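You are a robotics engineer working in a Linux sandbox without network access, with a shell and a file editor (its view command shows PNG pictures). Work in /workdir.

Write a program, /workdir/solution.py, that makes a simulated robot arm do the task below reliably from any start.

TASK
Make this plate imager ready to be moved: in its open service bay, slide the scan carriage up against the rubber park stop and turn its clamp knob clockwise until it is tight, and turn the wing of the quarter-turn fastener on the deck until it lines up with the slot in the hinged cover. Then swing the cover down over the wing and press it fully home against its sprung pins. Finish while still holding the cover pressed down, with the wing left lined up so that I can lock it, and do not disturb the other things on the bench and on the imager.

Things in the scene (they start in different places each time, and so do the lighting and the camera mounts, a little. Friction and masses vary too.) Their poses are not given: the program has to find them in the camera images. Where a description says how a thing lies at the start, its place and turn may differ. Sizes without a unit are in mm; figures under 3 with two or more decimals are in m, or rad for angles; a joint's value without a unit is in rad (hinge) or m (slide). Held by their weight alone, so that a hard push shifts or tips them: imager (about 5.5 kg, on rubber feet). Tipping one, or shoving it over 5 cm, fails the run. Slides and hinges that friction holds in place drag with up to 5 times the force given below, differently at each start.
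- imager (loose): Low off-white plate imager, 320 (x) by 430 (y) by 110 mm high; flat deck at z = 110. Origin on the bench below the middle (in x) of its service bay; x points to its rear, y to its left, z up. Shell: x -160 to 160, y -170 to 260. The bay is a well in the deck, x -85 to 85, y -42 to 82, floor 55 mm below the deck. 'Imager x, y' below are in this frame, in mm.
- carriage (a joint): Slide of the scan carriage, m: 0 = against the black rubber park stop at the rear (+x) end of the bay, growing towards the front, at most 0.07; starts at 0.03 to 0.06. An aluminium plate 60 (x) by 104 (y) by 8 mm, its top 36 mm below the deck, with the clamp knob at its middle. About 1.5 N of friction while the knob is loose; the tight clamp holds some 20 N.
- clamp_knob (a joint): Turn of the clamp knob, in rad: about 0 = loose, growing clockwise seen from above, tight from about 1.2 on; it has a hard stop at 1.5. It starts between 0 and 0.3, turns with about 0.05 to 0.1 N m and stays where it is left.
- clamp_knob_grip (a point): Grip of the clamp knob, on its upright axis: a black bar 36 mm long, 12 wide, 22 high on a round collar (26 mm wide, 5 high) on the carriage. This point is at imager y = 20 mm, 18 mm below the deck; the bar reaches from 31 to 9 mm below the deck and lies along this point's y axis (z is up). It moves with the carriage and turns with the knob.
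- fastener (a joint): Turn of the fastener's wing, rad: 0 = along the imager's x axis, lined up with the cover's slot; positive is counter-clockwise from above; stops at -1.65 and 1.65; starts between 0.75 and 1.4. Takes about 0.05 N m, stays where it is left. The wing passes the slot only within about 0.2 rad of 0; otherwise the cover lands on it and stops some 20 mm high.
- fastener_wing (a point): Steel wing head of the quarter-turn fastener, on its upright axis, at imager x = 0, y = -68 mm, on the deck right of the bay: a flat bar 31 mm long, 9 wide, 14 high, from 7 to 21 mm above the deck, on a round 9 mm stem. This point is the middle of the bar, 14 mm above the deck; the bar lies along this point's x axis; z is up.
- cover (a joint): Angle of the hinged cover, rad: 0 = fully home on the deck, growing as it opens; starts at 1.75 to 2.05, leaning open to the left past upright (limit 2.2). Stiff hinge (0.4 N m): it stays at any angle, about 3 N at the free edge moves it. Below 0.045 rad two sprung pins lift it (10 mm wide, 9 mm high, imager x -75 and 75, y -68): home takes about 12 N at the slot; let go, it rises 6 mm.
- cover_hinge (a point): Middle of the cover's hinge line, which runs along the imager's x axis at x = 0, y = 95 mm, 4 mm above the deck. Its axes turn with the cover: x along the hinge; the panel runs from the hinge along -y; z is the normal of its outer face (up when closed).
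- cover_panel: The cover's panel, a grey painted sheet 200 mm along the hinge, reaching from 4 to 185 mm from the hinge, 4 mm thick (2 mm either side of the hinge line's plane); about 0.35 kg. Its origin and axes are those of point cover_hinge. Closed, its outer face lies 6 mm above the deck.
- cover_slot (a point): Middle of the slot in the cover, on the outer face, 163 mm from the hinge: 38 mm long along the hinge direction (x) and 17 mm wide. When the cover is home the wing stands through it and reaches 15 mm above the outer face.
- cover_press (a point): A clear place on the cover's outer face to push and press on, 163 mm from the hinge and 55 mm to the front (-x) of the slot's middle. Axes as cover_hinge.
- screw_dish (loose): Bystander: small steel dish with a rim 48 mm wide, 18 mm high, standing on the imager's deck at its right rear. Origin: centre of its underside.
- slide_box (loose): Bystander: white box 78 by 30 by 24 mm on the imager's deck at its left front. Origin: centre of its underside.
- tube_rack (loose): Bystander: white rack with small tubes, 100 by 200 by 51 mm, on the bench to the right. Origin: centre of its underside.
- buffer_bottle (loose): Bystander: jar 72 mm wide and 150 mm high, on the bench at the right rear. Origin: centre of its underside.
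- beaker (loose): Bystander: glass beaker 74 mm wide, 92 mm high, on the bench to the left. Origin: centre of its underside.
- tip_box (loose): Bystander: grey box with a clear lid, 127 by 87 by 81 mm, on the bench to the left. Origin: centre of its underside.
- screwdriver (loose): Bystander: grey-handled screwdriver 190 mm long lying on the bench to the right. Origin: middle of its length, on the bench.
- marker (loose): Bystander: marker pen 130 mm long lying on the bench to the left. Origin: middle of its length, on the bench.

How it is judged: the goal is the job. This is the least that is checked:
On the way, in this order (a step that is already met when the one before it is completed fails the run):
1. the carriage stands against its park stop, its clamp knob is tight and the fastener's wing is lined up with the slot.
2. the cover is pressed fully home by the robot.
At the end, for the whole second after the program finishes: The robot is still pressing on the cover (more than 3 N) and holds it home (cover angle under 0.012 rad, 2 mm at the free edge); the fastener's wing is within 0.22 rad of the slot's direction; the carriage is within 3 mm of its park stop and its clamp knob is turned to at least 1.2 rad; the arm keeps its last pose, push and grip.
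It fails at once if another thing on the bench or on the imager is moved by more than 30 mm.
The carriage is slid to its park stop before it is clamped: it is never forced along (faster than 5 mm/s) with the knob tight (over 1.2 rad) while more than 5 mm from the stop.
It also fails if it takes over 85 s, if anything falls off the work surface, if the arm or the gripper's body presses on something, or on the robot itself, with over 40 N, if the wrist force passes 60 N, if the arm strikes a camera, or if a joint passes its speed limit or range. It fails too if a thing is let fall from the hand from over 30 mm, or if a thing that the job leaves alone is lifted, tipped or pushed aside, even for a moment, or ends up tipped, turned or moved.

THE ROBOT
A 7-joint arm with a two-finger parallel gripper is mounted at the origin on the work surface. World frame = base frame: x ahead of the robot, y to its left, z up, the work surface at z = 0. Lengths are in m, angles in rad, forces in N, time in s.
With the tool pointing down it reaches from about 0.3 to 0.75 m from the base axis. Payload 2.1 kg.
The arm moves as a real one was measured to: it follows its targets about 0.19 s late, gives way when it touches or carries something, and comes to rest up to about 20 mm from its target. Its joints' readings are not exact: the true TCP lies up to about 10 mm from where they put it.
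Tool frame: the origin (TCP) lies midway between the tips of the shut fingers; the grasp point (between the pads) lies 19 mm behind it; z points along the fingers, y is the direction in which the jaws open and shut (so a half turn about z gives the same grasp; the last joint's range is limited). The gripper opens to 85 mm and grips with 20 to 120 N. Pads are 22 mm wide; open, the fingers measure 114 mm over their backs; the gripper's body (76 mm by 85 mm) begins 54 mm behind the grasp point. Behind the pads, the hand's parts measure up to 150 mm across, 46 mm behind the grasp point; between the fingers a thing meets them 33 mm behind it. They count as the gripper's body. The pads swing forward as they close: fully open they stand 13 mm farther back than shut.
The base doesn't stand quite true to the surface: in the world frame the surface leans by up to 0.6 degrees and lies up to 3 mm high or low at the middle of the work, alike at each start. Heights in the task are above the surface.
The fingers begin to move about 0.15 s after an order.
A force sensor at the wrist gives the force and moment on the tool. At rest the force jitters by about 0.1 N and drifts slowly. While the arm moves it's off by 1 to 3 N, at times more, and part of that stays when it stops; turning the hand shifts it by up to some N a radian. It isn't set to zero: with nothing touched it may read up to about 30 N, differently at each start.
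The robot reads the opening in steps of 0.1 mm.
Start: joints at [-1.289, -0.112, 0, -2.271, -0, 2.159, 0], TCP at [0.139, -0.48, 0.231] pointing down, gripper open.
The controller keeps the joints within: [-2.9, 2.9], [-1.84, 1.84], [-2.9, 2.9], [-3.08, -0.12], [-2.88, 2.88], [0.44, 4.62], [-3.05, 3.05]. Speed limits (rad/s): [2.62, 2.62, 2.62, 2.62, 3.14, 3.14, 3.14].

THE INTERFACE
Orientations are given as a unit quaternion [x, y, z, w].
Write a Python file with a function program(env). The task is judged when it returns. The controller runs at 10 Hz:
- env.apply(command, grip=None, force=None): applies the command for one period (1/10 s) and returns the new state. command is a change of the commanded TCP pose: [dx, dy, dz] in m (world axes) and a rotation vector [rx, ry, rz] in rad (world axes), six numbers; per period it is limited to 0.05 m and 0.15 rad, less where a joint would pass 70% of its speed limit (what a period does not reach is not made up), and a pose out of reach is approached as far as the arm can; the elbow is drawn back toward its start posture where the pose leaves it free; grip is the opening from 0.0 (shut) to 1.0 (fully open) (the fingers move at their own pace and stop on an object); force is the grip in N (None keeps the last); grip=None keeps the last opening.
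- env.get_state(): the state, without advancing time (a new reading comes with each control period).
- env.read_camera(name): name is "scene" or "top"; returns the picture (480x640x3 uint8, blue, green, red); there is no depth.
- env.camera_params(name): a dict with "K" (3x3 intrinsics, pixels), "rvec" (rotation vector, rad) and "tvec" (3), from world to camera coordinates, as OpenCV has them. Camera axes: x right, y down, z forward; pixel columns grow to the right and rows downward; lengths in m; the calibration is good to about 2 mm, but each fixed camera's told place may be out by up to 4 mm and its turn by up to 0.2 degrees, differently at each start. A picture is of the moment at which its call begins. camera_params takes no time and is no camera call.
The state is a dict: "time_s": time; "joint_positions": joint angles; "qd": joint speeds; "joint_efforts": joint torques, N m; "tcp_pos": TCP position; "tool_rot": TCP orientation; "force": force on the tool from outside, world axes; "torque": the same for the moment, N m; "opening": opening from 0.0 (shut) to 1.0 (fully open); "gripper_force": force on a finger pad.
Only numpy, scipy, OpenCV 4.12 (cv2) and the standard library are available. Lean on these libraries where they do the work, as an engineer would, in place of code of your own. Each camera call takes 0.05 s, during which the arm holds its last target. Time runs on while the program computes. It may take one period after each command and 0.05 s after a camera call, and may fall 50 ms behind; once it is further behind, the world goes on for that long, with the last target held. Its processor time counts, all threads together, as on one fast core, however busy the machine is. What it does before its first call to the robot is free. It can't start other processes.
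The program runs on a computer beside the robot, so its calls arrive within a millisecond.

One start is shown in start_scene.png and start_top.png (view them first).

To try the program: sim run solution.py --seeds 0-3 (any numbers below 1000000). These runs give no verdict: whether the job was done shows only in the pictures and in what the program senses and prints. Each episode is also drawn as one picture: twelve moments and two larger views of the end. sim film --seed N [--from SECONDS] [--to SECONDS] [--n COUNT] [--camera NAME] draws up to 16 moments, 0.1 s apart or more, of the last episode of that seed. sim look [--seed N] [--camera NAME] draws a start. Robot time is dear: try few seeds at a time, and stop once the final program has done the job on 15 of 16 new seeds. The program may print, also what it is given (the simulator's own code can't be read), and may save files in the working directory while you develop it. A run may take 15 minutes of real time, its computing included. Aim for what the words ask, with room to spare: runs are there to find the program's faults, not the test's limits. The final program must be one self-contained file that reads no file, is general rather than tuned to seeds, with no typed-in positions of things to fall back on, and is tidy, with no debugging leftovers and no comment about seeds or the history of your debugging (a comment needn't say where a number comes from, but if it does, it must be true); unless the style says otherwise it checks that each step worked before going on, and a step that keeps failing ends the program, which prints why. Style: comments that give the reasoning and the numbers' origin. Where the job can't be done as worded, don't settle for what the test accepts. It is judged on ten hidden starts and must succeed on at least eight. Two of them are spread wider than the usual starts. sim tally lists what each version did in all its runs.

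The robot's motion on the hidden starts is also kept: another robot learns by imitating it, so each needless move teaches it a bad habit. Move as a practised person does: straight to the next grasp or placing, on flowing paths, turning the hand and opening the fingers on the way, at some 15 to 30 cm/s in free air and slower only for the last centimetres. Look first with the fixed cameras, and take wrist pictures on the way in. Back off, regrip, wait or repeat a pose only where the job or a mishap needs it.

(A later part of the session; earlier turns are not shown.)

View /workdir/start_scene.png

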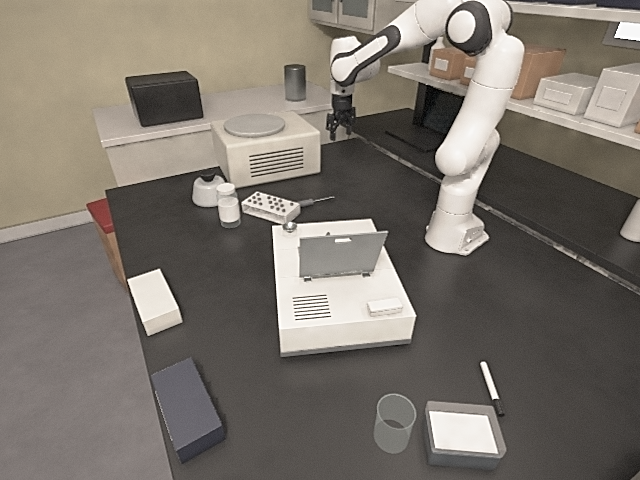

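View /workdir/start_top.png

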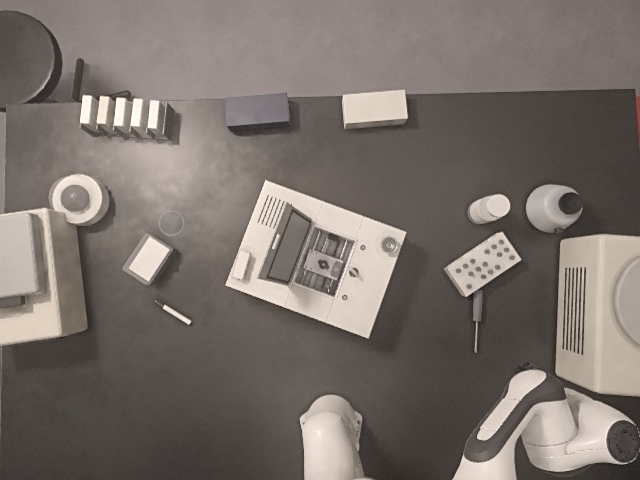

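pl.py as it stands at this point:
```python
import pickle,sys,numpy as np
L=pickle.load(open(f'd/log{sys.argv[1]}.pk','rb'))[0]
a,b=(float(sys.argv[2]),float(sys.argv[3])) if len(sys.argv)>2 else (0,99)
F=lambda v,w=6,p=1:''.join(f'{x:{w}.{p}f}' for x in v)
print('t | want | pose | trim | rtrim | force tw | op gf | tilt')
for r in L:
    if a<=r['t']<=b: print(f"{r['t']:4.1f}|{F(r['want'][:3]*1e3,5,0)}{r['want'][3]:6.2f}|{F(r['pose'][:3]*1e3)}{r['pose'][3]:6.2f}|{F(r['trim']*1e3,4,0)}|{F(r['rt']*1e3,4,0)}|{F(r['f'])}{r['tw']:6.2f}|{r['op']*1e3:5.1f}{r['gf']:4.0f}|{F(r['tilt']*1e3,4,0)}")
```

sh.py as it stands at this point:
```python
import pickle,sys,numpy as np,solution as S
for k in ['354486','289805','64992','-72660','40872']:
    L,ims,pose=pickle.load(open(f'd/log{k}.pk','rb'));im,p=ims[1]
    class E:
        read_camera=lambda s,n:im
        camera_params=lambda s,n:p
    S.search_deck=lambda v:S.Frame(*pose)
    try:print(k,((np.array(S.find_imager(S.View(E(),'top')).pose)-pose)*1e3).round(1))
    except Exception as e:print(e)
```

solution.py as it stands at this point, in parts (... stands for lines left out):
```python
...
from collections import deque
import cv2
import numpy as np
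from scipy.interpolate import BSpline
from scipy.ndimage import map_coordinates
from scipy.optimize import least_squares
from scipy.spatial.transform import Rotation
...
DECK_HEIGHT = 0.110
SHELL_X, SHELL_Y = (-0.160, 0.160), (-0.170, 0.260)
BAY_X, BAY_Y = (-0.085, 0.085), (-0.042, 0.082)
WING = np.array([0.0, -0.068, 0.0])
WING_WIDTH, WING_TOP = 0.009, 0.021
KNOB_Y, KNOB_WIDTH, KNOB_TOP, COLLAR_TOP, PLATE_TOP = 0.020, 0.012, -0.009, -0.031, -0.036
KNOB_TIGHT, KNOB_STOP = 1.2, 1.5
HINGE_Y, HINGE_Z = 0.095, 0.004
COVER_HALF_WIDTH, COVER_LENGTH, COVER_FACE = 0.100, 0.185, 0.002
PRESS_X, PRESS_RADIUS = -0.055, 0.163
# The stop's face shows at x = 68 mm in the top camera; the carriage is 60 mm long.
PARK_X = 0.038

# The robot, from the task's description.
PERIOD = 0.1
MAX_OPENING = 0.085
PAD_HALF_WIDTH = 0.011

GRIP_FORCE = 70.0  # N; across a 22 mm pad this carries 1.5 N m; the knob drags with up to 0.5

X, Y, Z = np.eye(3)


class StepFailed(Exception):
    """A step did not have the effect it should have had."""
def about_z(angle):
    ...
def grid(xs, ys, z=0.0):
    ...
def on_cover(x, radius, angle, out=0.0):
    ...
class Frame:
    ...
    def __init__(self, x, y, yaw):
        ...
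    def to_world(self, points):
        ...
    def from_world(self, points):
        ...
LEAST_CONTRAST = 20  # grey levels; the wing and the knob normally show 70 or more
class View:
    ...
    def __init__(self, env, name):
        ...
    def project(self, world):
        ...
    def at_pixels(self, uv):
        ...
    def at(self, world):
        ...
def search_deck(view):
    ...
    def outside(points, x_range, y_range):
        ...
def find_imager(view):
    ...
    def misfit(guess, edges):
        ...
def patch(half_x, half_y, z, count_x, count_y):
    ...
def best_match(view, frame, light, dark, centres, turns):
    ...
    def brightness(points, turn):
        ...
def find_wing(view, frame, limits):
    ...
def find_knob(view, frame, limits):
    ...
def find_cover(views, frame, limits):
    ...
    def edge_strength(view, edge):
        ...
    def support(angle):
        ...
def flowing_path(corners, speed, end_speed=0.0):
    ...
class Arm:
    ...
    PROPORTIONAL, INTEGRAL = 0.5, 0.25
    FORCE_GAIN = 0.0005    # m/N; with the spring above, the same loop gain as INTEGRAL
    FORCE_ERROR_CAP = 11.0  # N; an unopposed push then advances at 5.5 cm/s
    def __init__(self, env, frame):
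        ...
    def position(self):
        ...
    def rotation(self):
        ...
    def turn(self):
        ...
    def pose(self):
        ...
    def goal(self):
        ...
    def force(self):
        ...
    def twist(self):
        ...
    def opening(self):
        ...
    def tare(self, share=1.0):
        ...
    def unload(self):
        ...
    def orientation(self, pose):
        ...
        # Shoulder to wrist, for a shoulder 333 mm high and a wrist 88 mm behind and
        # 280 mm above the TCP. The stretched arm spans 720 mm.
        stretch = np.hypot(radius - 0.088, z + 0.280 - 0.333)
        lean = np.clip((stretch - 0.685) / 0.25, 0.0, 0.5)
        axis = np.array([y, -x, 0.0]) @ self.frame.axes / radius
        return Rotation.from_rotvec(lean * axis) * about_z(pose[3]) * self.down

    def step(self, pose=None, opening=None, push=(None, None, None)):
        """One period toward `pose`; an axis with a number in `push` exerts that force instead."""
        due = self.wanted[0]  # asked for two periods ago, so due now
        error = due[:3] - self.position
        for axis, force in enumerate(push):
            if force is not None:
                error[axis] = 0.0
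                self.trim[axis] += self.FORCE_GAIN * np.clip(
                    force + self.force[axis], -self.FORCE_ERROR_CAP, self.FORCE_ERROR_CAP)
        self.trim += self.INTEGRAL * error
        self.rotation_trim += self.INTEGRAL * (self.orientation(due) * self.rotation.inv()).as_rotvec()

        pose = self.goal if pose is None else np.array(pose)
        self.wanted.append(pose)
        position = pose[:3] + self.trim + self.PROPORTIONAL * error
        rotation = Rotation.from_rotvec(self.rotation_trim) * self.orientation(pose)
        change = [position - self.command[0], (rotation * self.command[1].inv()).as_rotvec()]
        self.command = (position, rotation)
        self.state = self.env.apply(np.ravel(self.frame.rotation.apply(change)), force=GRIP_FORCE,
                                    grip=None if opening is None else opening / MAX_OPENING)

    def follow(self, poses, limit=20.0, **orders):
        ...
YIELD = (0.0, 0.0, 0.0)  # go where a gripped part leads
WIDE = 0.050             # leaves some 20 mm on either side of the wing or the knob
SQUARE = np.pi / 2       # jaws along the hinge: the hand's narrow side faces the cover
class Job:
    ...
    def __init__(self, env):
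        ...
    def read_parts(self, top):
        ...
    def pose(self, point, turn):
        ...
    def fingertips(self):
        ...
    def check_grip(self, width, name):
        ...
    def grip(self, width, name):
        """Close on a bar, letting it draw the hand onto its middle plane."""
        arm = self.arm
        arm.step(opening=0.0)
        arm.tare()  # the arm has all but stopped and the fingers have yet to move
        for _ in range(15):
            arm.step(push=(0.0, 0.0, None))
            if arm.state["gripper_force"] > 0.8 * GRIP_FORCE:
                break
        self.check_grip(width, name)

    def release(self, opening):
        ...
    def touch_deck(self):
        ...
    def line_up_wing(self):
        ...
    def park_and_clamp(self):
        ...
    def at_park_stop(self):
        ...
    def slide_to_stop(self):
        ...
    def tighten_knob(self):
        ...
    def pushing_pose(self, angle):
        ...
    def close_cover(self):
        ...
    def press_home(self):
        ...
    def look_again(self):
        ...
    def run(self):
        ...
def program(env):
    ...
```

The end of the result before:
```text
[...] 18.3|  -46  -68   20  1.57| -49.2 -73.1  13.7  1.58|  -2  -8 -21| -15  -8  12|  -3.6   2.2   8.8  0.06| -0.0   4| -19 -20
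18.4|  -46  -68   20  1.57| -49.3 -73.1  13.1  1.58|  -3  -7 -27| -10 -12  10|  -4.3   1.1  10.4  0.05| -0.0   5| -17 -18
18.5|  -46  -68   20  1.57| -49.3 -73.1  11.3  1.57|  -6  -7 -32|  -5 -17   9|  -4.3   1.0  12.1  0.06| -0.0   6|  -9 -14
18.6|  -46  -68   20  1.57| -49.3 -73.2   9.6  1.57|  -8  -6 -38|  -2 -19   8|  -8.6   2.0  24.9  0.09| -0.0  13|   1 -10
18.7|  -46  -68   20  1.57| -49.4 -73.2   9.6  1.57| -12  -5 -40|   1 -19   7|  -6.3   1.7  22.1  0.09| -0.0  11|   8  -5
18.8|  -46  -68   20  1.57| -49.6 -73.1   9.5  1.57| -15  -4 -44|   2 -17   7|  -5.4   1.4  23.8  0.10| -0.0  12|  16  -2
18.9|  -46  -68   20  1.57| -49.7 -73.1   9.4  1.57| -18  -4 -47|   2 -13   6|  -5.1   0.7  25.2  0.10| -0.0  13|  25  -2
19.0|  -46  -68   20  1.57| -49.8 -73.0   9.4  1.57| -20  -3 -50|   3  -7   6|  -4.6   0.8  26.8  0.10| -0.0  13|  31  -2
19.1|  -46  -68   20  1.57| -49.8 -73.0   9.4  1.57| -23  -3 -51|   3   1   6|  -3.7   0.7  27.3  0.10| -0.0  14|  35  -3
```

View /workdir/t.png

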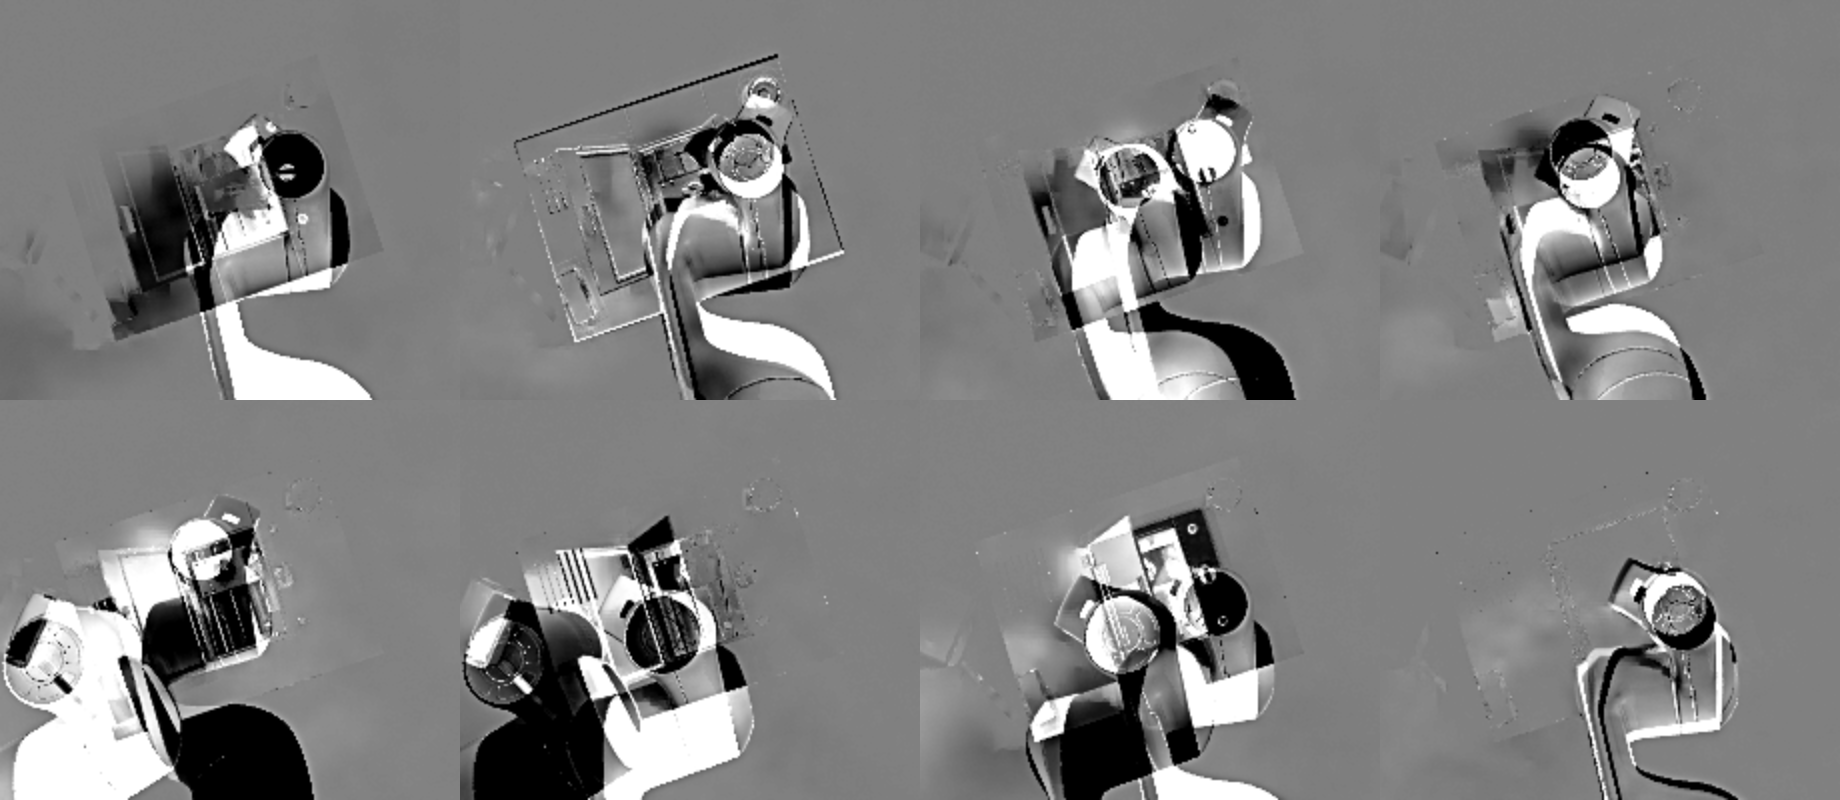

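```bash
cd /workdir; cat > edit.py <<'E'
s=open('solution.py').read()
def rep(a,b):
    global s
    assert s.count(a)==1,a
    s=s.replace(a,b)
rep('''        """Close on a bar, letting it draw the hand onto its middle plane."""
        arm = self.arm
        arm.step(opening=0.0)
        arm.tare()  # the arm has all but stopped and the fingers have yet to move
        for _ in range(15):
            arm.step(push=(0.0, 0.0, None))
''','''        """Close softly on a bar, letting it draw the hand onto its middle plane, then squeeze.

        Off centre, one finger meets the bar first. At full speed and force it would shove
        the imager before the arm could give way, so the jaws close at half their speed and
        wait whenever they push sideways with over 5 N.
        """
        arm = self.arm
        stride = 0.007
        opening = arm.opening - stride
        arm.step(opening=opening, grip_force=LEAST_GRIP_FORCE)
        arm.tare()  # the arm has all but stopped and the fingers have yet to move
        for _ in range(25):
            if np.linalg.norm(arm.force[:2]) < 5.0:
                opening = max(opening - stride, 0.0)
            arm.step(opening=opening, push=(0.0, 0.0, None))
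            if opening < width:
                break
        for _ in range(10):
            arm.step(opening=0.0, grip_force=GRIP_FORCE, push=(0.0, 0.0, None))
''')
rep('def step(self, pose=None, opening=None, push','def step(self, pose=None, opening=None, grip_force=None, push')
rep('force=GRIP_FORCE,\n                                    grip=','force=grip_force,\n                                    grip=')
rep('PAD_HALF_WIDTH = 0.011\n','PAD_HALF_WIDTH = 0.011\nLEAST_GRIP_FORCE = 20.0\n')
open('solution.py','w').write(s)
E
python3 edit.py; sim run dev.py --seeds 110,104 | tee o2.txt; for k in $(awk '/key/{print $2}' o2.txt); do python3 pl.py $k 4.4 6.8 | cut -c1-140; done;  python3 pl.py 430725 9.8 11.4; sim tally | tail -2
```

```text
seed 110: ran (21.22 s, 0.07 s of it while the program computed)
  peaks (forces smoothed over 0.04 s; joint_speed as a share of its limit): {'wrist_N': 27.89, 'joint_speed': 0.39}
  printed:
    key 430725
    seen 0.479 0.126 0.32 wing 1.35 knob 0.003 0.05 cover 1.95
    touch_deck     t=4.9 tip [  4.6 -70.5  -2. ] turn 1.361 tw -0.00 op 50.0 F [-2.3 -0.1  6.7] off [0. 0. 3.]
    grip           t=6.0 tip [ 11.5 -71.8   7.1] turn 1.354 tw -0.05 op 6.9 F [ 1.5  0.3 -3.4] off [0. 0. 3.]
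    line_up_wing   t=7.8 tip [  3.2 -68.1   7.1] turn 0.004 tw -0.17 op 6.9 F [ 0.7 -0.1  0.2] off [10.8 -6.7  3. ]
    grip           t=10.6 tip [  4.1  22.  -21.5] turn 1.533 tw -0.04 op 10.1 F [-3.7  1.3  6.4] off [10.8 -6.7  3. ]
    slide_to_stop  t=12.0 tip [ 40.3  21.5 -21.1] turn 1.522 tw 0.06 op 9.9 F [-12.9   0.2   1.5] off [10.8 -6.7  3. ]
    tighten_knob   t=14.0 tip [ 41.6  20.2 -20.9] turn 0.040 tw 0.34 op 9.9 F [-5.7 -1.1  1.9] off [10.8 -6.7  3. ]
    press_home     t=19.8 tip [-59.  -66.5   6.4] turn 1.571 tw 0.10 op -0.0 F [-3.8  0.8 27.6] off [10.8 -6.7  3. ]
    Done: carriage parked and clamped, wing lined up, cover held home.
seed 104: ran (20.52 s, 0.07 s of it while the program computed)
  peaks (forces smoothed over 0.04 s; joint_speed as a share of its limit): {'wrist_N': 29.0, 'joint_speed': 0.38}
  printed:
    key 107320
    seen 0.622 -0.149 -0.15 wing 1.35 knob -0.002 0.20 cover 1.96
    touch_deck     t=4.4 tip [  5.3 -70.7  -2. ] turn 1.362 tw -0.04 op 50.0 F [-2.3 -0.7  7.2] off [0.  0.  6.2]
    grip           t=5.4 tip [  7.4 -71.1   5.2] turn 1.350 tw 0.01 op 7.0 F [ 2.6 -0.7 -2.1] off [0.  0.  6.2]
    line_up_wing   t=7.2 tip [  4.6 -68.    5.6] turn 0.003 tw 0.30 op 7.0 F [-0.1 -1.1  0.3] off [ 6.4 -7.4  6.2]
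    grip           t=9.9 tip [ -1.4  18.6 -19.6] turn 1.381 tw -0.05 op 10.1 F [-1.4 -0.5  6.3] off [ 6.4 -7.4  6.2]
    slide_to_stop  t=11.4 tip [ 40.   18.1 -18.8] turn 1.367 tw 0.09 op 9.8 F [-14.1   0.2   1.6] off [ 6.4 -7.4  6.2]
    tighten_knob   t=13.1 tip [ 38.2  19.8 -18.3] turn 0.059 tw 0.49 op 9.8 F [-3.2 -0.4 -0.3] off [ 6.4 -7.4  6.2]
    press_home     t=19.1 tip [-57.7 -65.7   5.9] turn 1.572 tw -0.04 op 0.0 F [-2.5  0.9 27.6] off [ 6.4 -7.4  6.2]
    Done: carriage parked and clamped, wing lined up, cover held home.
seed 104 drawn, picture: /workdir/pics/film_40_104.png
seed 110 drawn, picture: /workdir/pics/film_40_110.png
2 run
t | want | pose | trim | rtrim | force tw | op gf | tilt
 4.5|    0  -68   20  1.35|   3.4 -68.8   9.0  1.36|  10  -5 -17| -13 -17  27|  -0.0   0.0   0.7  0.01| 50.0   0|  -8   5
 4.6|    0  -68   20  1.35|   4.3 -70.3   6.9  1.36|   9  -5 -21| -14 -19  25|   0.2  -0.3   0.5  0.00| 50.0   0|  -5   4
 4.7|    0  -68   20  1.35|   4.8 -70.9   4.2  1.36|   8  -4 -24| -15 -20  23|   0.1  -0.1   0.1 -0.00| 50.0   0|  -3   3
 4.8|    0  -68   20  1.35|   4.7 -70.5   1.0  1.36|   7  -4 -28| -15 -21  21|  -7.2   0.2  15.6 -0.02| 50.0   9|   1   1
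 4.9|    0  -68   20  1.35|   4.6 -70.5   1.0  1.36|   5  -3 -27| -16 -20  19|  -2.3  -0.1   6.7 -0.00| 50.0   6|   2  -1
 5.0|    0  -68    7  1.35|   4.5 -70.5   1.1  1.36|   0   0   5|   0   1  -0|   0.0  -0.4   1.6 -0.02| 50.0   3|   4  -2
 5.1|    0  -68    7  1.35|   4.4 -70.4   1.5  1.36|   0   0   5|   1   1  -0|   2.4  -0.6  -4.7  0.01| 50.0   0|   3  -2
 5.2|    0  -68    7  1.35|   4.0 -70.2   2.3  1.36|   0   0   5|   1   2  -0|  -0.3   0.3  -0.1 -0.00| 44.4   0|   2  -2
 5.3|    0  -68    7  1.35|   3.8 -70.0   3.2  1.36|  -0   0   6|   2   3  -3|  -0.3   0.2   0.1 -0.00| 37.3   0|   2  -2
 5.4|    0  -68    7  1.35|   3.4 -69.9   4.2  1.36|  -0   0   7|   2   3  -5|  -0.2   0.1  -0.0 -0.00| 30.3   0|   1  -1
 5.5|    0  -68    7  1.35|   5.2 -70.0   5.6  1.36|  -0   0   8|   2   4  -7|  10.4  -2.8  -9.3 -0.04| 23.5   5|   6  -1
 5.6|    0  -68    7  1.35|   7.9 -70.6   6.8  1.35|   5  -1   8|   3   5  -8|  11.4  -2.7  -8.9 -0.05| 16.5   5|  12  -2
 5.7|    0  -68    7  1.35|   8.8 -70.9   7.4  1.35|  10  -2   8|   3   8  -9|   2.8  -0.0  -2.6 -0.03| 15.1   1|  12  -2
 5.8|    0  -68    7  1.35|   8.8 -71.1   8.3  1.35|  12  -2   8|   4  11 -10|   0.9  -0.1  -1.4 -0.01| 15.1   1|   9  -2
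 5.9|    0  -68    7  1.35|  10.8 -71.6   9.8  1.35|  12  -2   8|   4  13 -11|   9.9  -2.4  -8.5 -0.04|  9.4   5|   8  -2
 6.0|    0  -68    7  1.35|  11.5 -71.8  10.1  1.35|  17  -4   7|   5  15 -12|   1.5   0.3  -3.4 -0.05|  6.9  71|   2  -1
 6.1|    0  -68    7  1.33|  11.6 -71.8  10.1  1.35|  18  -3   5|   5  16 -13|  -1.4   0.9   0.0 -0.06|  6.9  72|  -1  -1
 6.2|    0  -68    7  1.29|  11.6 -71.8  10.1  1.35|  17  -3   5|   5  16 -14|  -1.7   1.0   0.3  0.07|  6.9  72|  -5   0
 6.3|    0  -68    7  1.21|  11.7 -71.8  10.1  1.33|  16  -2   5|   5  14 -14|  -1.5   1.0   0.3  0.08|  6.9  72|  -7   0
 6.4|    0  -68    7  1.10|  11.7 -71.9  10.1  1.27|  16  -2   6|   5  13 -12|  -0.8  -0.1  -0.5  0.07|  6.9  72|  -7  -0
 6.5|    0  -68    7  0.98|  11.9 -71.9  10.1  1.19|  15  -2   5|   5  11  -9|   1.8   0.3  -0.9  0.07|  6.9  72|  -7  -0
 6.6|    0  -68    7  0.86|  12.1 -72.0  10.1  1.09|  16  -2   5|   5   9  -5|   2.7  -1.4  -2.8  0.05|  6.9  72|  -7  -1
 6.7|    0  -68    7  0.74|  12.5 -72.2  10.1  0.98|  17  -3   3|   6   8  -3|   2.1  -0.7  -2.3  0.03|  6.9  72|  -7  -1
 6.8|    0  -68    7  0.61|  12.8 -72.4  10.1  0.87|  18  -3   2|   6   6  -3|   1.3  -0.0  -0.9  0.01|  6.9  72|  -6  -1
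t | want | pose | trim | rtrim | force tw | op gf | tilt
 4.5|    0  -68   10  1.35|   5.3 -70.8   4.1  1.36|   0   0   5|   3  -1  -0|  -0.9  -0.7   6.3 -0.04| 50.0   4|   3 -15
 4.6|    0  -68   10  1.35|   5.3 -70.2   4.6  1.35|   0   0   5|   6   0  -0|   0.4  -0.4  -1.1 -0.01| 50.0   0|   5  -9
 4.7|    0  -68   10  1.35|   5.4 -69.7   5.3  1.35|   0  -0   5|   9   1   2|   0.4   0.1  -1.3 -0.01| 50.0   0|   6  -1
 4.8|    0  -68   10  1.35|   5.3 -70.0   5.8  1.34|   0  -0   6|   9   3   3|  -0.1  -0.7   0.3  0.00| 44.4   0|   7   4
 4.9|    0  -68   10  1.35|   4.7 -70.2   6.4  1.34|  -0  -0   7|   8   5   5|   0.2  -0.4   0.2  0.01| 37.3   0|   6   6
 5.0|    0  -68   10  1.35|   4.1 -70.2   8.0  1.34|   0  -1   8|   6   6   7|  -0.0  -0.7   0.3  0.00| 30.3   0|   4   6
 5.1|    0  -68   10  1.35|   3.5 -70.1   9.6  1.34|   0  -1   9|   5   7   9|   0.0  -0.8   0.2 -0.00| 23.4   0|   3   4
 5.2|    0  -68   10  1.35|   3.6 -70.2  10.8  1.35|   0  -1   9|   4   8  10|  12.2  -2.6 -11.1  0.01| 16.5   7|   3   2
 5.3|    0  -68   10  1.35|   6.8 -70.9  11.3  1.35|   6  -3   9|   3   9  11|  10.9  -2.8  -9.4 -0.00|  9.4   5|  10  -1
 5.4|    0  -68   10  1.35|   7.4 -71.1  11.5  1.35|  11  -4   9|   3  11  11|   2.6  -0.7  -2.1  0.01|  7.0  72|   9  -2
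 5.5|    0  -68   10  1.33|   7.5 -71.1  11.5  1.35|  12  -4   8|   4  14  11|   1.0  -0.1  -2.3  0.03|  7.0  72|   5  -2
 5.6|    0  -68   10  1.29|   7.5 -71.1  11.5  1.35|  13  -5   6|   4  15  11|  -0.2   0.2  -1.2  0.12|  7.0  72|  -1  -0
 5.7|    0  -68   10  1.21|   7.5 -71.2  11.5  1.34|  13  -4   6|   4  15  12|  -1.1   0.4  -0.3  0.13|  7.0  72|  -6   3
 5.8|    0  -68   10  1.10|   7.7 -71.2  11.5  1.30|  12  -4   6|   4  13  11|  -1.1   1.1  -0.3  0.14|  7.0  72|  -7   6
 5.9|    0  -68   10  0.98|   7.9 -71.3  11.5  1.22|  12  -4   5|   2  11   9|   0.2   1.4  -0.4  0.16|  7.0  72|  -7   6
 6.0|    0  -68   10  0.86|   8.3 -71.4  11.5  1.12|  12  -3   5|   1  10   6|   1.8  -0.4  -2.5  0.17|  7.0  72|  -7   4
 6.1|    0  -68   10  0.74|   8.7 -71.6  11.6  1.00|  13  -3   4|  -0   8   3|   3.1  -0.9  -2.7  0.20|  7.0  72|  -7   2
 6.2|    0  -68   10  0.61|   9.2 -71.9  11.6  0.88|  14  -4   3|  -1   6  -2|   1.6  -1.3  -1.0  0.22|  7.0  72|  -7  -0
 6.3|    0  -68   10  0.49|   9.6 -72.3  11.6  0.75|  15  -4   2|  -1   4  -7|   1.0  -0.7  -0.2  0.23|  7.0  72|  -7  -1
 6.4|    0  -68   10  0.37|  10.0 -72.8  11.7  0.63|  16  -5   2|  -1   3 -11|   2.1  -1.4  -0.1  0.25|  7.0  72|  -6  -1
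 6.5|    0  -68   10  0.25|  10.4 -73.2  11.7  0.50|  17  -5   2|  -0   1 -15|   0.8  -0.8  -0.0  0.26|  7.0  72|  -5  -1
 6.6|    0  -68   10  0.14|  10.6 -73.8  11.7  0.38|  17  -6   2|  -0  -0 -17|   0.4  -1.3   0.5  0.27|  7.0  72|  -5  -1
 6.7|    0  -68   10  0.06|  10.8 -74.3  11.8  0.26|  17  -6   2|   0  -1 -18|  -0.5  -0.0   0.1  0.29|  7.0  72|  -4  -1
 6.8|    0  -68   10  0.02|  10.9 -74.7  11.8  0.16|  17  -6   2|   1  -2 -20|   1.0   0.5  -0.8  0.29|  7.0  72|  -4  -2
t | want | pose | trim | rtrim | force tw | op gf | tilt
 9.9|   14   13  -18  1.52|  12.3  13.4 -18.1  1.51|   2  -1  -2| -10 -15  29|  -0.8  -0.3   0.2  0.02| 50.0   0| -14   3
10.0|   14   13  -18  1.52|  12.6  13.5 -23.5  1.52|   2  -1  -1| -11 -18  30|  -0.4  -0.2  -1.2  0.02| 50.0   0| -14   3
10.1|   14   13  -18  1.52|  13.3  13.8 -23.9  1.53|   2  -1   0| -11 -22  30|   0.0   0.5   1.2 -0.00| 44.4   0| -12   2
10.2|   14   13  -18  1.52|  14.0  14.4 -23.3  1.53|   2  -1   2| -12 -25  28|  -0.4  -0.1   0.8 -0.00| 37.3   0|  -9   2
10.3|   14   13  -18  1.52|  14.6  15.0 -22.0  1.53|   2  -1   3| -12 -27  26|  -0.2   0.3   1.2  0.00| 30.3   0|  -7   2
10.4|   14   13  -18  1.52|  15.5  15.4 -20.3  1.53|   2  -1   4| -13 -29  24|  -0.6   0.2   1.3  0.01| 23.4   0|  -3   2
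10.5|   14   13  -18  1.52|  16.2  15.4 -18.7  1.53|   2  -1   4| -13 -29  21|  -0.6   0.2   1.1  0.01| 16.3   0|  -0   1
10.6|   14   13  -18  1.52|  15.0  15.3 -18.5  1.53|   2  -0   5| -14 -30  18|  -3.7   1.3   6.4 -0.04| 10.1  61|  -1   0
10.7|   14   13  -18  1.52|  14.9  15.3 -18.4  1.53|   7   0   8| -14 -30  15|  -0.4   0.3   0.8 -0.03|  9.9  69|   1  -0
10.8|   14   13  -18  1.52|  14.9  15.3 -18.4  1.53|  13   0   8| -14 -29  12|  -0.6  -0.1   0.4 -0.05|  9.9  69|   1  -1
10.9|   14   13  -18  1.52|  15.1  15.3 -18.3  1.53|  18   0   8| -13 -29   9|  -2.0   0.2  -0.8 -0.04|  9.9  69|   2  -1
11.0|   14   13  -18  1.52|  15.2  15.3 -18.3  1.53|  24   0   8| -13 -29   6|  -3.8   0.1  -1.4 -0.04|  9.9  69|   2  -1
11.1|   14   13  -18  1.52|  15.4  15.3 -18.2  1.53|  29   1   7| -13 -28   2|  -6.8   0.3   0.4 -0.04|  9.9  69|   2  -2
11.2|   14   13  -18  1.52|  16.5  15.3 -18.2  1.53|  35   1   7| -13 -28  -1|  -7.4   0.5  -0.0 -0.04|  9.9  69|   1  -2
11.3|   14   13  -18  1.52|  19.7  15.2 -18.2  1.53|  40   1   7| -12 -28  -4|  -7.3   0.7  -0.0 -0.04|  9.9  69|  -0  -2
11.4|   14   13  -18  1.52|  24.4  15.2 -18.2  1.53|  45   1   7| -12 -28  -7|  -7.2   0.8  -0.0  0.00|  9.9  69|  -0  -1
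version 10, solution.py: 16 runs, on seeds 100-115; peak wrist force 32 N, highest fall 0 mm, largest shift of a thing to be left alone 4 mm
The program as it stands hasn't run.
```

```bash
cd /workdir; sim tally | grep dev.py; cat > sh.py <<'E'
import pickle,sys,numpy as np,solution as S
for k in sys.argv[1:]:
    L,ims,pose=pickle.load(open(f'd/log{k}.pk','rb'));im,p=ims[1]
    class E:
        read_camera=lambda s,n:im
        camera_params=lambda s,n:p
    S.search_deck=lambda v:S.Frame(*pose)
    try:print(k,((np.array(S.find_imager(S.View(E(),'top')).pose)-pose)*1e3).round(1))
    except Exception as e:print(e)
E
python3 sh.py 430725 107320
```

```text
version 4, dev.py: 1 runs, on seeds 3; peak wrist force 30 N, highest fall 0 mm, largest shift of a thing to be left alone 0 mm
version 5, dev.py: 8 runs, on seeds 2,4,6,8-9,104,110; peak wrist force 32 N, highest fall 0 mm, largest shift of a thing to be left alone 4 mm
430725 [-1.4 -0.  -2.7]
107320 [-0.8 -0.2 -1. ]
```

```bash
cd /workdir; sed -i 's/stride = 0.007/stride = 0.005/; s/close at half their speed and/close at a third of their speed and/; s/sideways with over 5 N/sideways with over 4 N/; s/arm.force\[:2\]) < 5.0/arm.force[:2]) < 4.0/; s/for _ in range(25):\n            if np/XX/' solution.py; sed -n '/def grip/,/def release/p' solution.py; sim run dev.py --seeds 110 | grep -e grip -e Done -e peaks; python3 sh.py 430725; sim run solution.py --seeds 200-203 | grep -v -e drawn -e printed; sim tally | tail -1
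```

```text
    def grip(self, width, name):
        """Close softly on a bar, letting it draw the hand onto its middle plane, then squeeze.

        Off centre, one finger meets the bar first. At full speed and force it would shove
        the imager before the arm could give way, so the jaws close at a third of their speed and
        wait whenever they push sideways with over 4 N.
        """
        arm = self.arm
        stride = 0.005
        opening = arm.opening - stride
        arm.step(opening=opening, grip_force=LEAST_GRIP_FORCE)
        arm.tare()  # the arm has all but stopped and the fingers have yet to move
        for _ in range(25):
            if np.linalg.norm(arm.force[:2]) < 4.0:
                opening = max(opening - stride, 0.0)
            arm.step(opening=opening, push=(0.0, 0.0, None))
            if opening < width:
                break
        for _ in range(10):
            arm.step(opening=0.0, grip_force=GRIP_FORCE, push=(0.0, 0.0, None))
            if arm.state["gripper_force"] > 0.8 * GRIP_FORCE:
                break
        self.check_grip(width, name)

    def release(self, opening):
  peaks (forces smoothed over 0.04 s; joint_speed as a share of its limit): {'wrist_N': 27.94, 'joint_speed': 0.39}
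    grip           t=6.4 tip [ 12.1 -71.8   6.8] turn 1.353 tw -0.05 op 7.0 F [-0.   0.3 -1.3] off [0. 0. 3.]
    grip           t=11.3 tip [  4.2  20.8 -20.8] turn 1.532 tw -0.04 op 9.9 F [0.7 0.8 0.6] off [11.4 -6.8  3. ]
    Done: carriage parked and clamped, wing lined up, cover held home.
430725 [-1.  -0.1 -2. ]
seed 200: ran (21.08 s, 0.08 s of it while the program computed)
  peaks (forces smoothed over 0.04 s; joint_speed as a share of its limit): {'wrist_N': 28.7, 'joint_speed': 0.37}
    Done: carriage parked and clamped, wing lined up, cover held home.
seed 201: ran (20.47 s, 0.07 s of it while the program computed)
  peaks (forces smoothed over 0.04 s; joint_speed as a share of its limit): {'wrist_N': 28.94, 'joint_speed': 0.38}
    Done: carriage parked and clamped, wing lined up, cover held home.
seed 202: ran (20.37 s, 0.07 s of it while the program computed)
  peaks (forces smoothed over 0.04 s; joint_speed as a share of its limit): {'wrist_N': 28.74, 'joint_speed': 0.39}
    Done: carriage parked and clamped, wing lined up, cover held home.
seed 203: ran (21.28 s, 0.08 s of it while the program computed)
  peaks (forces smoothed over 0.04 s; joint_speed as a share of its limit): {'wrist_N': 27.87, 'joint_speed': 0.37}
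    Done: carriage parked and clamped, wing lined up, cover held home.
4 run
version 11, solution.py as it stands: 4 runs, on seeds 200-203; peak wrist force 29 N, highest fall 0 mm, largest shift of a thing to be left alone 0 mm
```

```bash
cd /workdir; sim run solution.py --seeds 204-209 | grep -v -e drawn -e printed; sim run solution.py --seeds 210-215 | grep -v -e drawn -e printed; sim tally | tail -1
python3 - <<'E'
import cv2,glob,numpy as np
T=[]
for s in range(200,216):
    im=cv2.imread(glob.glob(f'pics/film_*_{s}.png')[0])[675:,600:][130:400,130:480]
    im=cv2.resize(im,None,fx=1.4,fy=1.4,interpolation=cv2.INTER_CUBIC);cv2.putText(im,str(s),(5,20),0,.7,(0,255,255),2);T.append(im)
cv2.imwrite('t.png',np.vstack([np.hstack(T[i:i+4]) for i in range(0,16,4)]))
E
grep -n -i -e print -e seed -e 'open(' solution.py
```

View /workdir/t.png

```text
seed 204: ran (20.47 s, 0.07 s of it while the program computed)
  peaks (forces smoothed over 0.04 s; joint_speed as a share of its limit): {'wrist_N': 27.97, 'joint_speed': 0.39}
    Done: carriage parked and clamped, wing lined up, cover held home.
seed 205: ran (20.57 s, 0.07 s of it while the program computed)
  peaks (forces smoothed over 0.04 s; joint_speed as a share of its limit): {'wrist_N': 27.62, 'joint_speed': 0.37}
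    Done: carriage parked and clamped, wing lined up, cover held home.
seed 206: ran (21.27 s, 0.07 s of it while the program computed)
  peaks (forces smoothed over 0.04 s; joint_speed as a share of its limit): {'wrist_N': 28.3, 'joint_speed': 0.37}
    Done: carriage parked and clamped, wing lined up, cover held home.
seed 207: ran (21.37 s, 0.07 s of it while the program computed)
  peaks (forces smoothed over 0.04 s; joint_speed as a share of its limit): {'wrist_N': 28.27, 'joint_speed': 0.38}
    Done: carriage parked and clamped, wing lined up, cover held home.
seed 208: ran (21.47 s, 0.07 s of it while the program computed)
  peaks (forces smoothed over 0.04 s; joint_speed as a share of its limit): {'wrist_N': 27.63, 'joint_speed': 0.37}
    Done: carriage parked and clamped, wing lined up, cover held home.
seed 209: ran (20.57 s, 0.07 s of it while the program computed)
  peaks (forces smoothed over 0.04 s; joint_speed as a share of its limit): {'wrist_N': 27.87, 'joint_speed': 0.39}
    Done: carriage parked and clamped, wing lined up, cover held home.
6 run
seed 210: ran (20.27 s, 0.07 s of it while the program computed)
  peaks (forces smoothed over 0.04 s; joint_speed as a share of its limit): {'wrist_N': 28.41, 'joint_speed': 0.38}
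    Done: carriage parked and clamped, wing lined up, cover held home.
seed 211: ran (21.07 s, 0.07 s of it while the program computed)
  peaks (forces smoothed over 0.04 s; joint_speed as a share of its limit): {'wrist_N': 27.9, 'joint_speed': 0.38}
    Done: carriage parked and clamped, wing lined up, cover held home.
seed 212: ran (21.97 s, 0.07 s of it while the program computed)
  peaks (forces smoothed over 0.04 s; joint_speed as a share of its limit): {'wrist_N': 28.12, 'joint_speed': 0.36}
    Done: carriage parked and clamped, wing lined up, cover held home.
seed 213: ran (20.47 s, 0.07 s of it while the program computed)
  peaks (forces smoothed over 0.04 s; joint_speed as a share of its limit): {'wrist_N': 29.96, 'joint_speed': 0.38}
    Done: carriage parked and clamped, wing lined up, cover held home.
seed 214: ran (20.07 s, 0.07 s of it while the program computed)
  peaks (forces smoothed over 0.04 s; joint_speed as a share of its limit): {'wrist_N': 30.52, 'joint_speed': 0.39}
    Done: carriage parked and clamped, wing lined up, cover held home.
seed 215: ran (20.87 s, 0.07 s of it while the program computed)
  peaks (forces smoothed over 0.04 s; joint_speed as a share of its limit): {'wrist_N': 29.0, 'joint_speed': 0.38}
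    Done: carriage parked and clamped, wing lined up, cover held home.
6 run
version 11, solution.py as it stands: 16 runs, on seeds 200-215; peak wrist force 30 N, highest fall 0 mm, largest shift of a thing to be left alone 0 mm
616:                print(f"Trying once more, as {reason}.")
626:        print("Done: carriage parked and clamped, wing lined up, cover held home.")
628:        print(f"Stopped: {reason}.")
```

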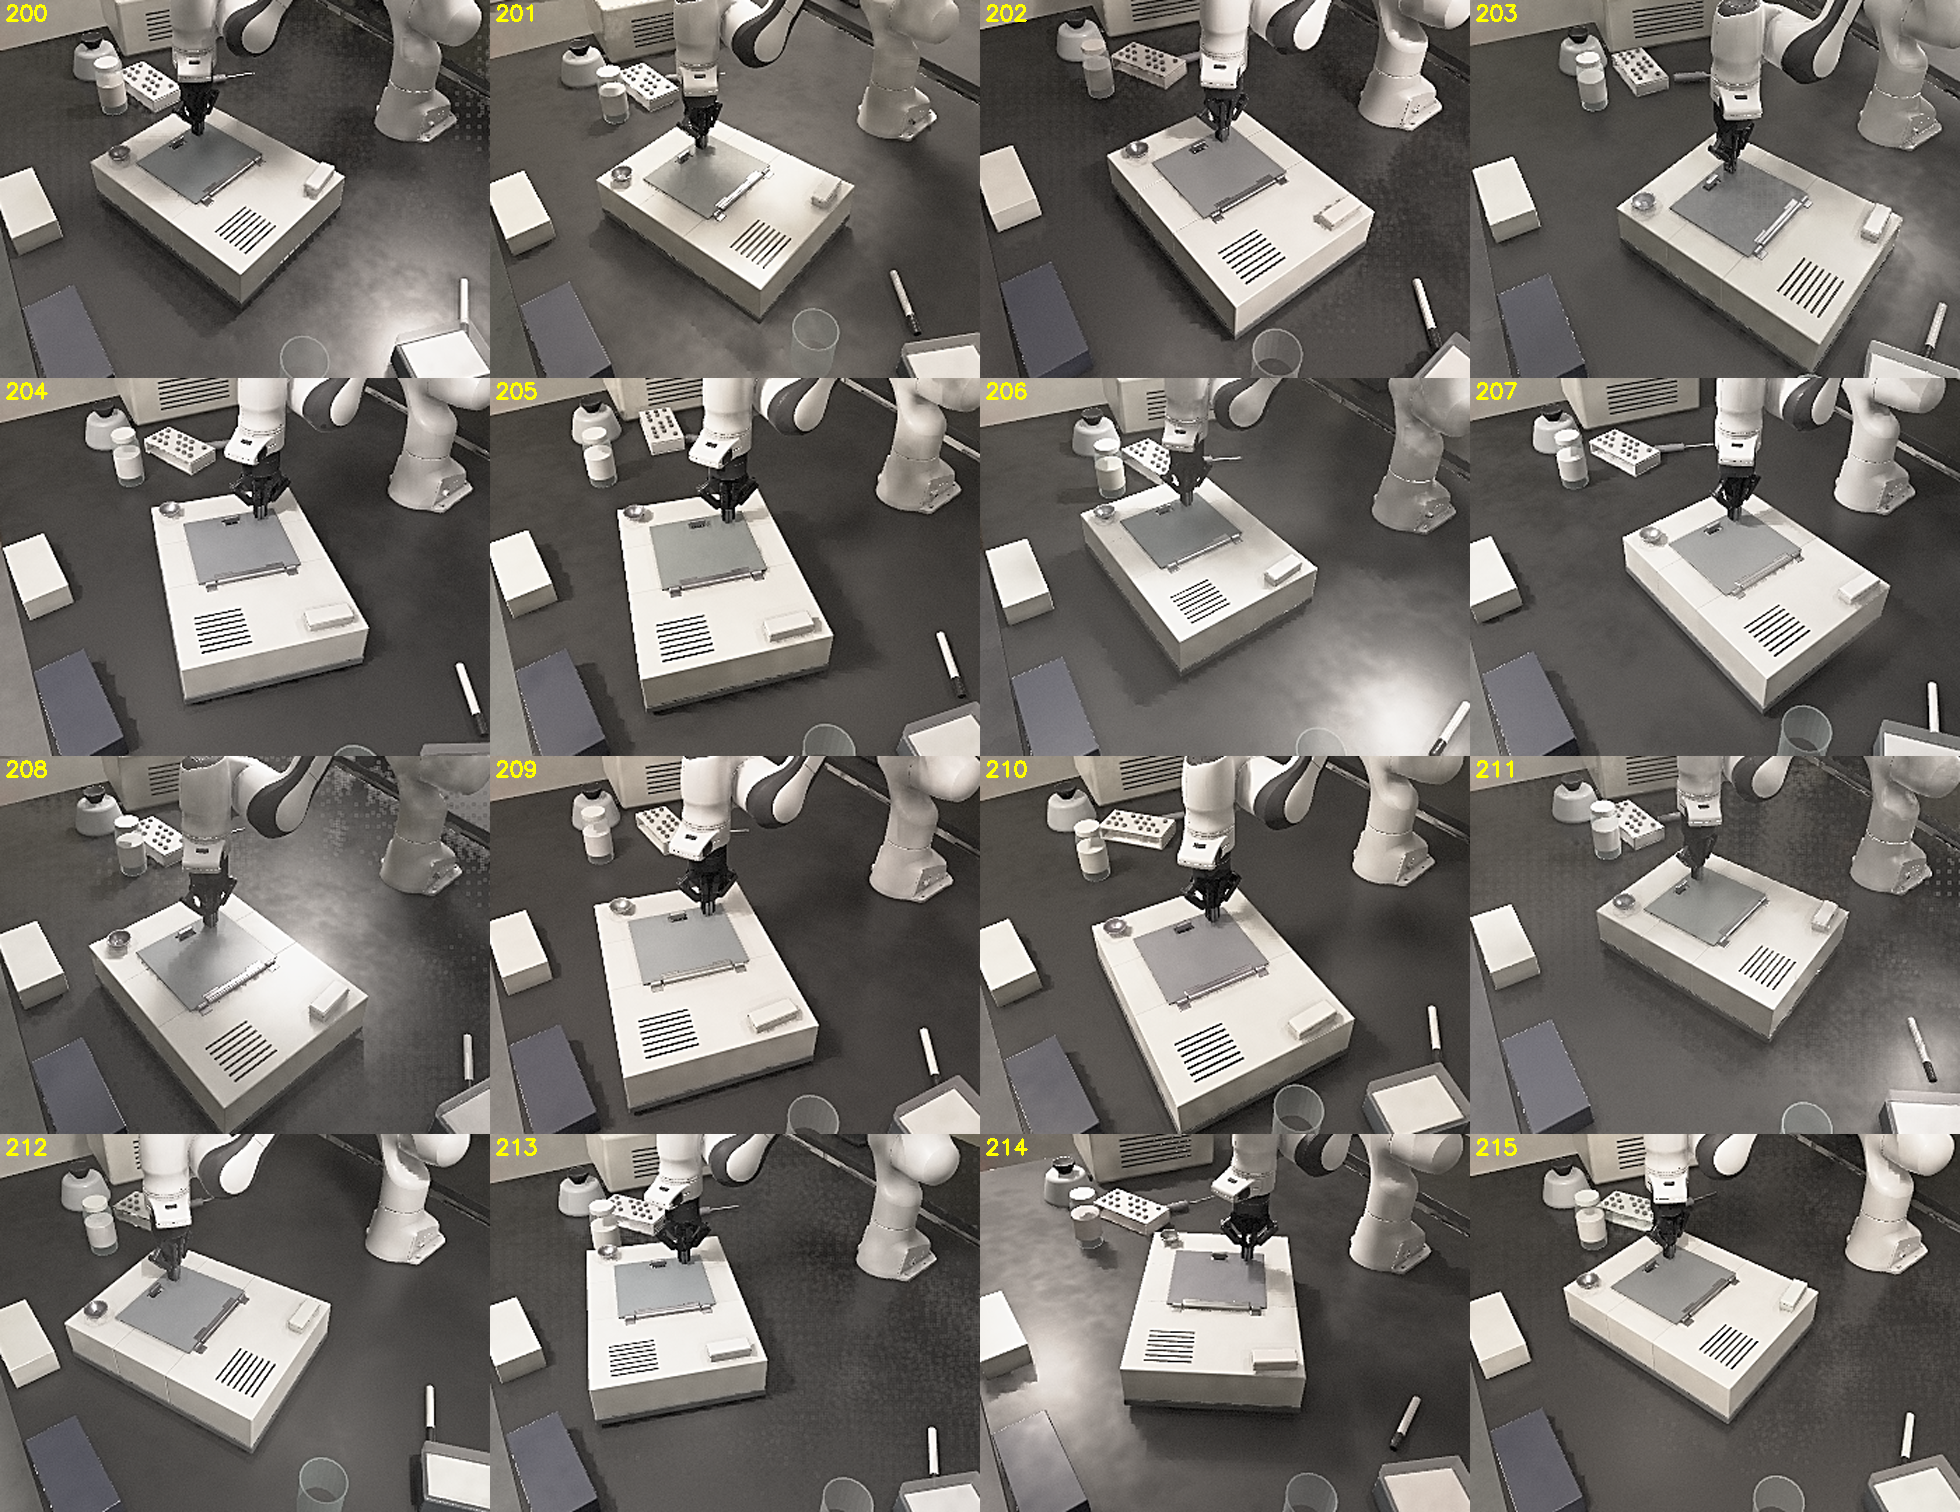

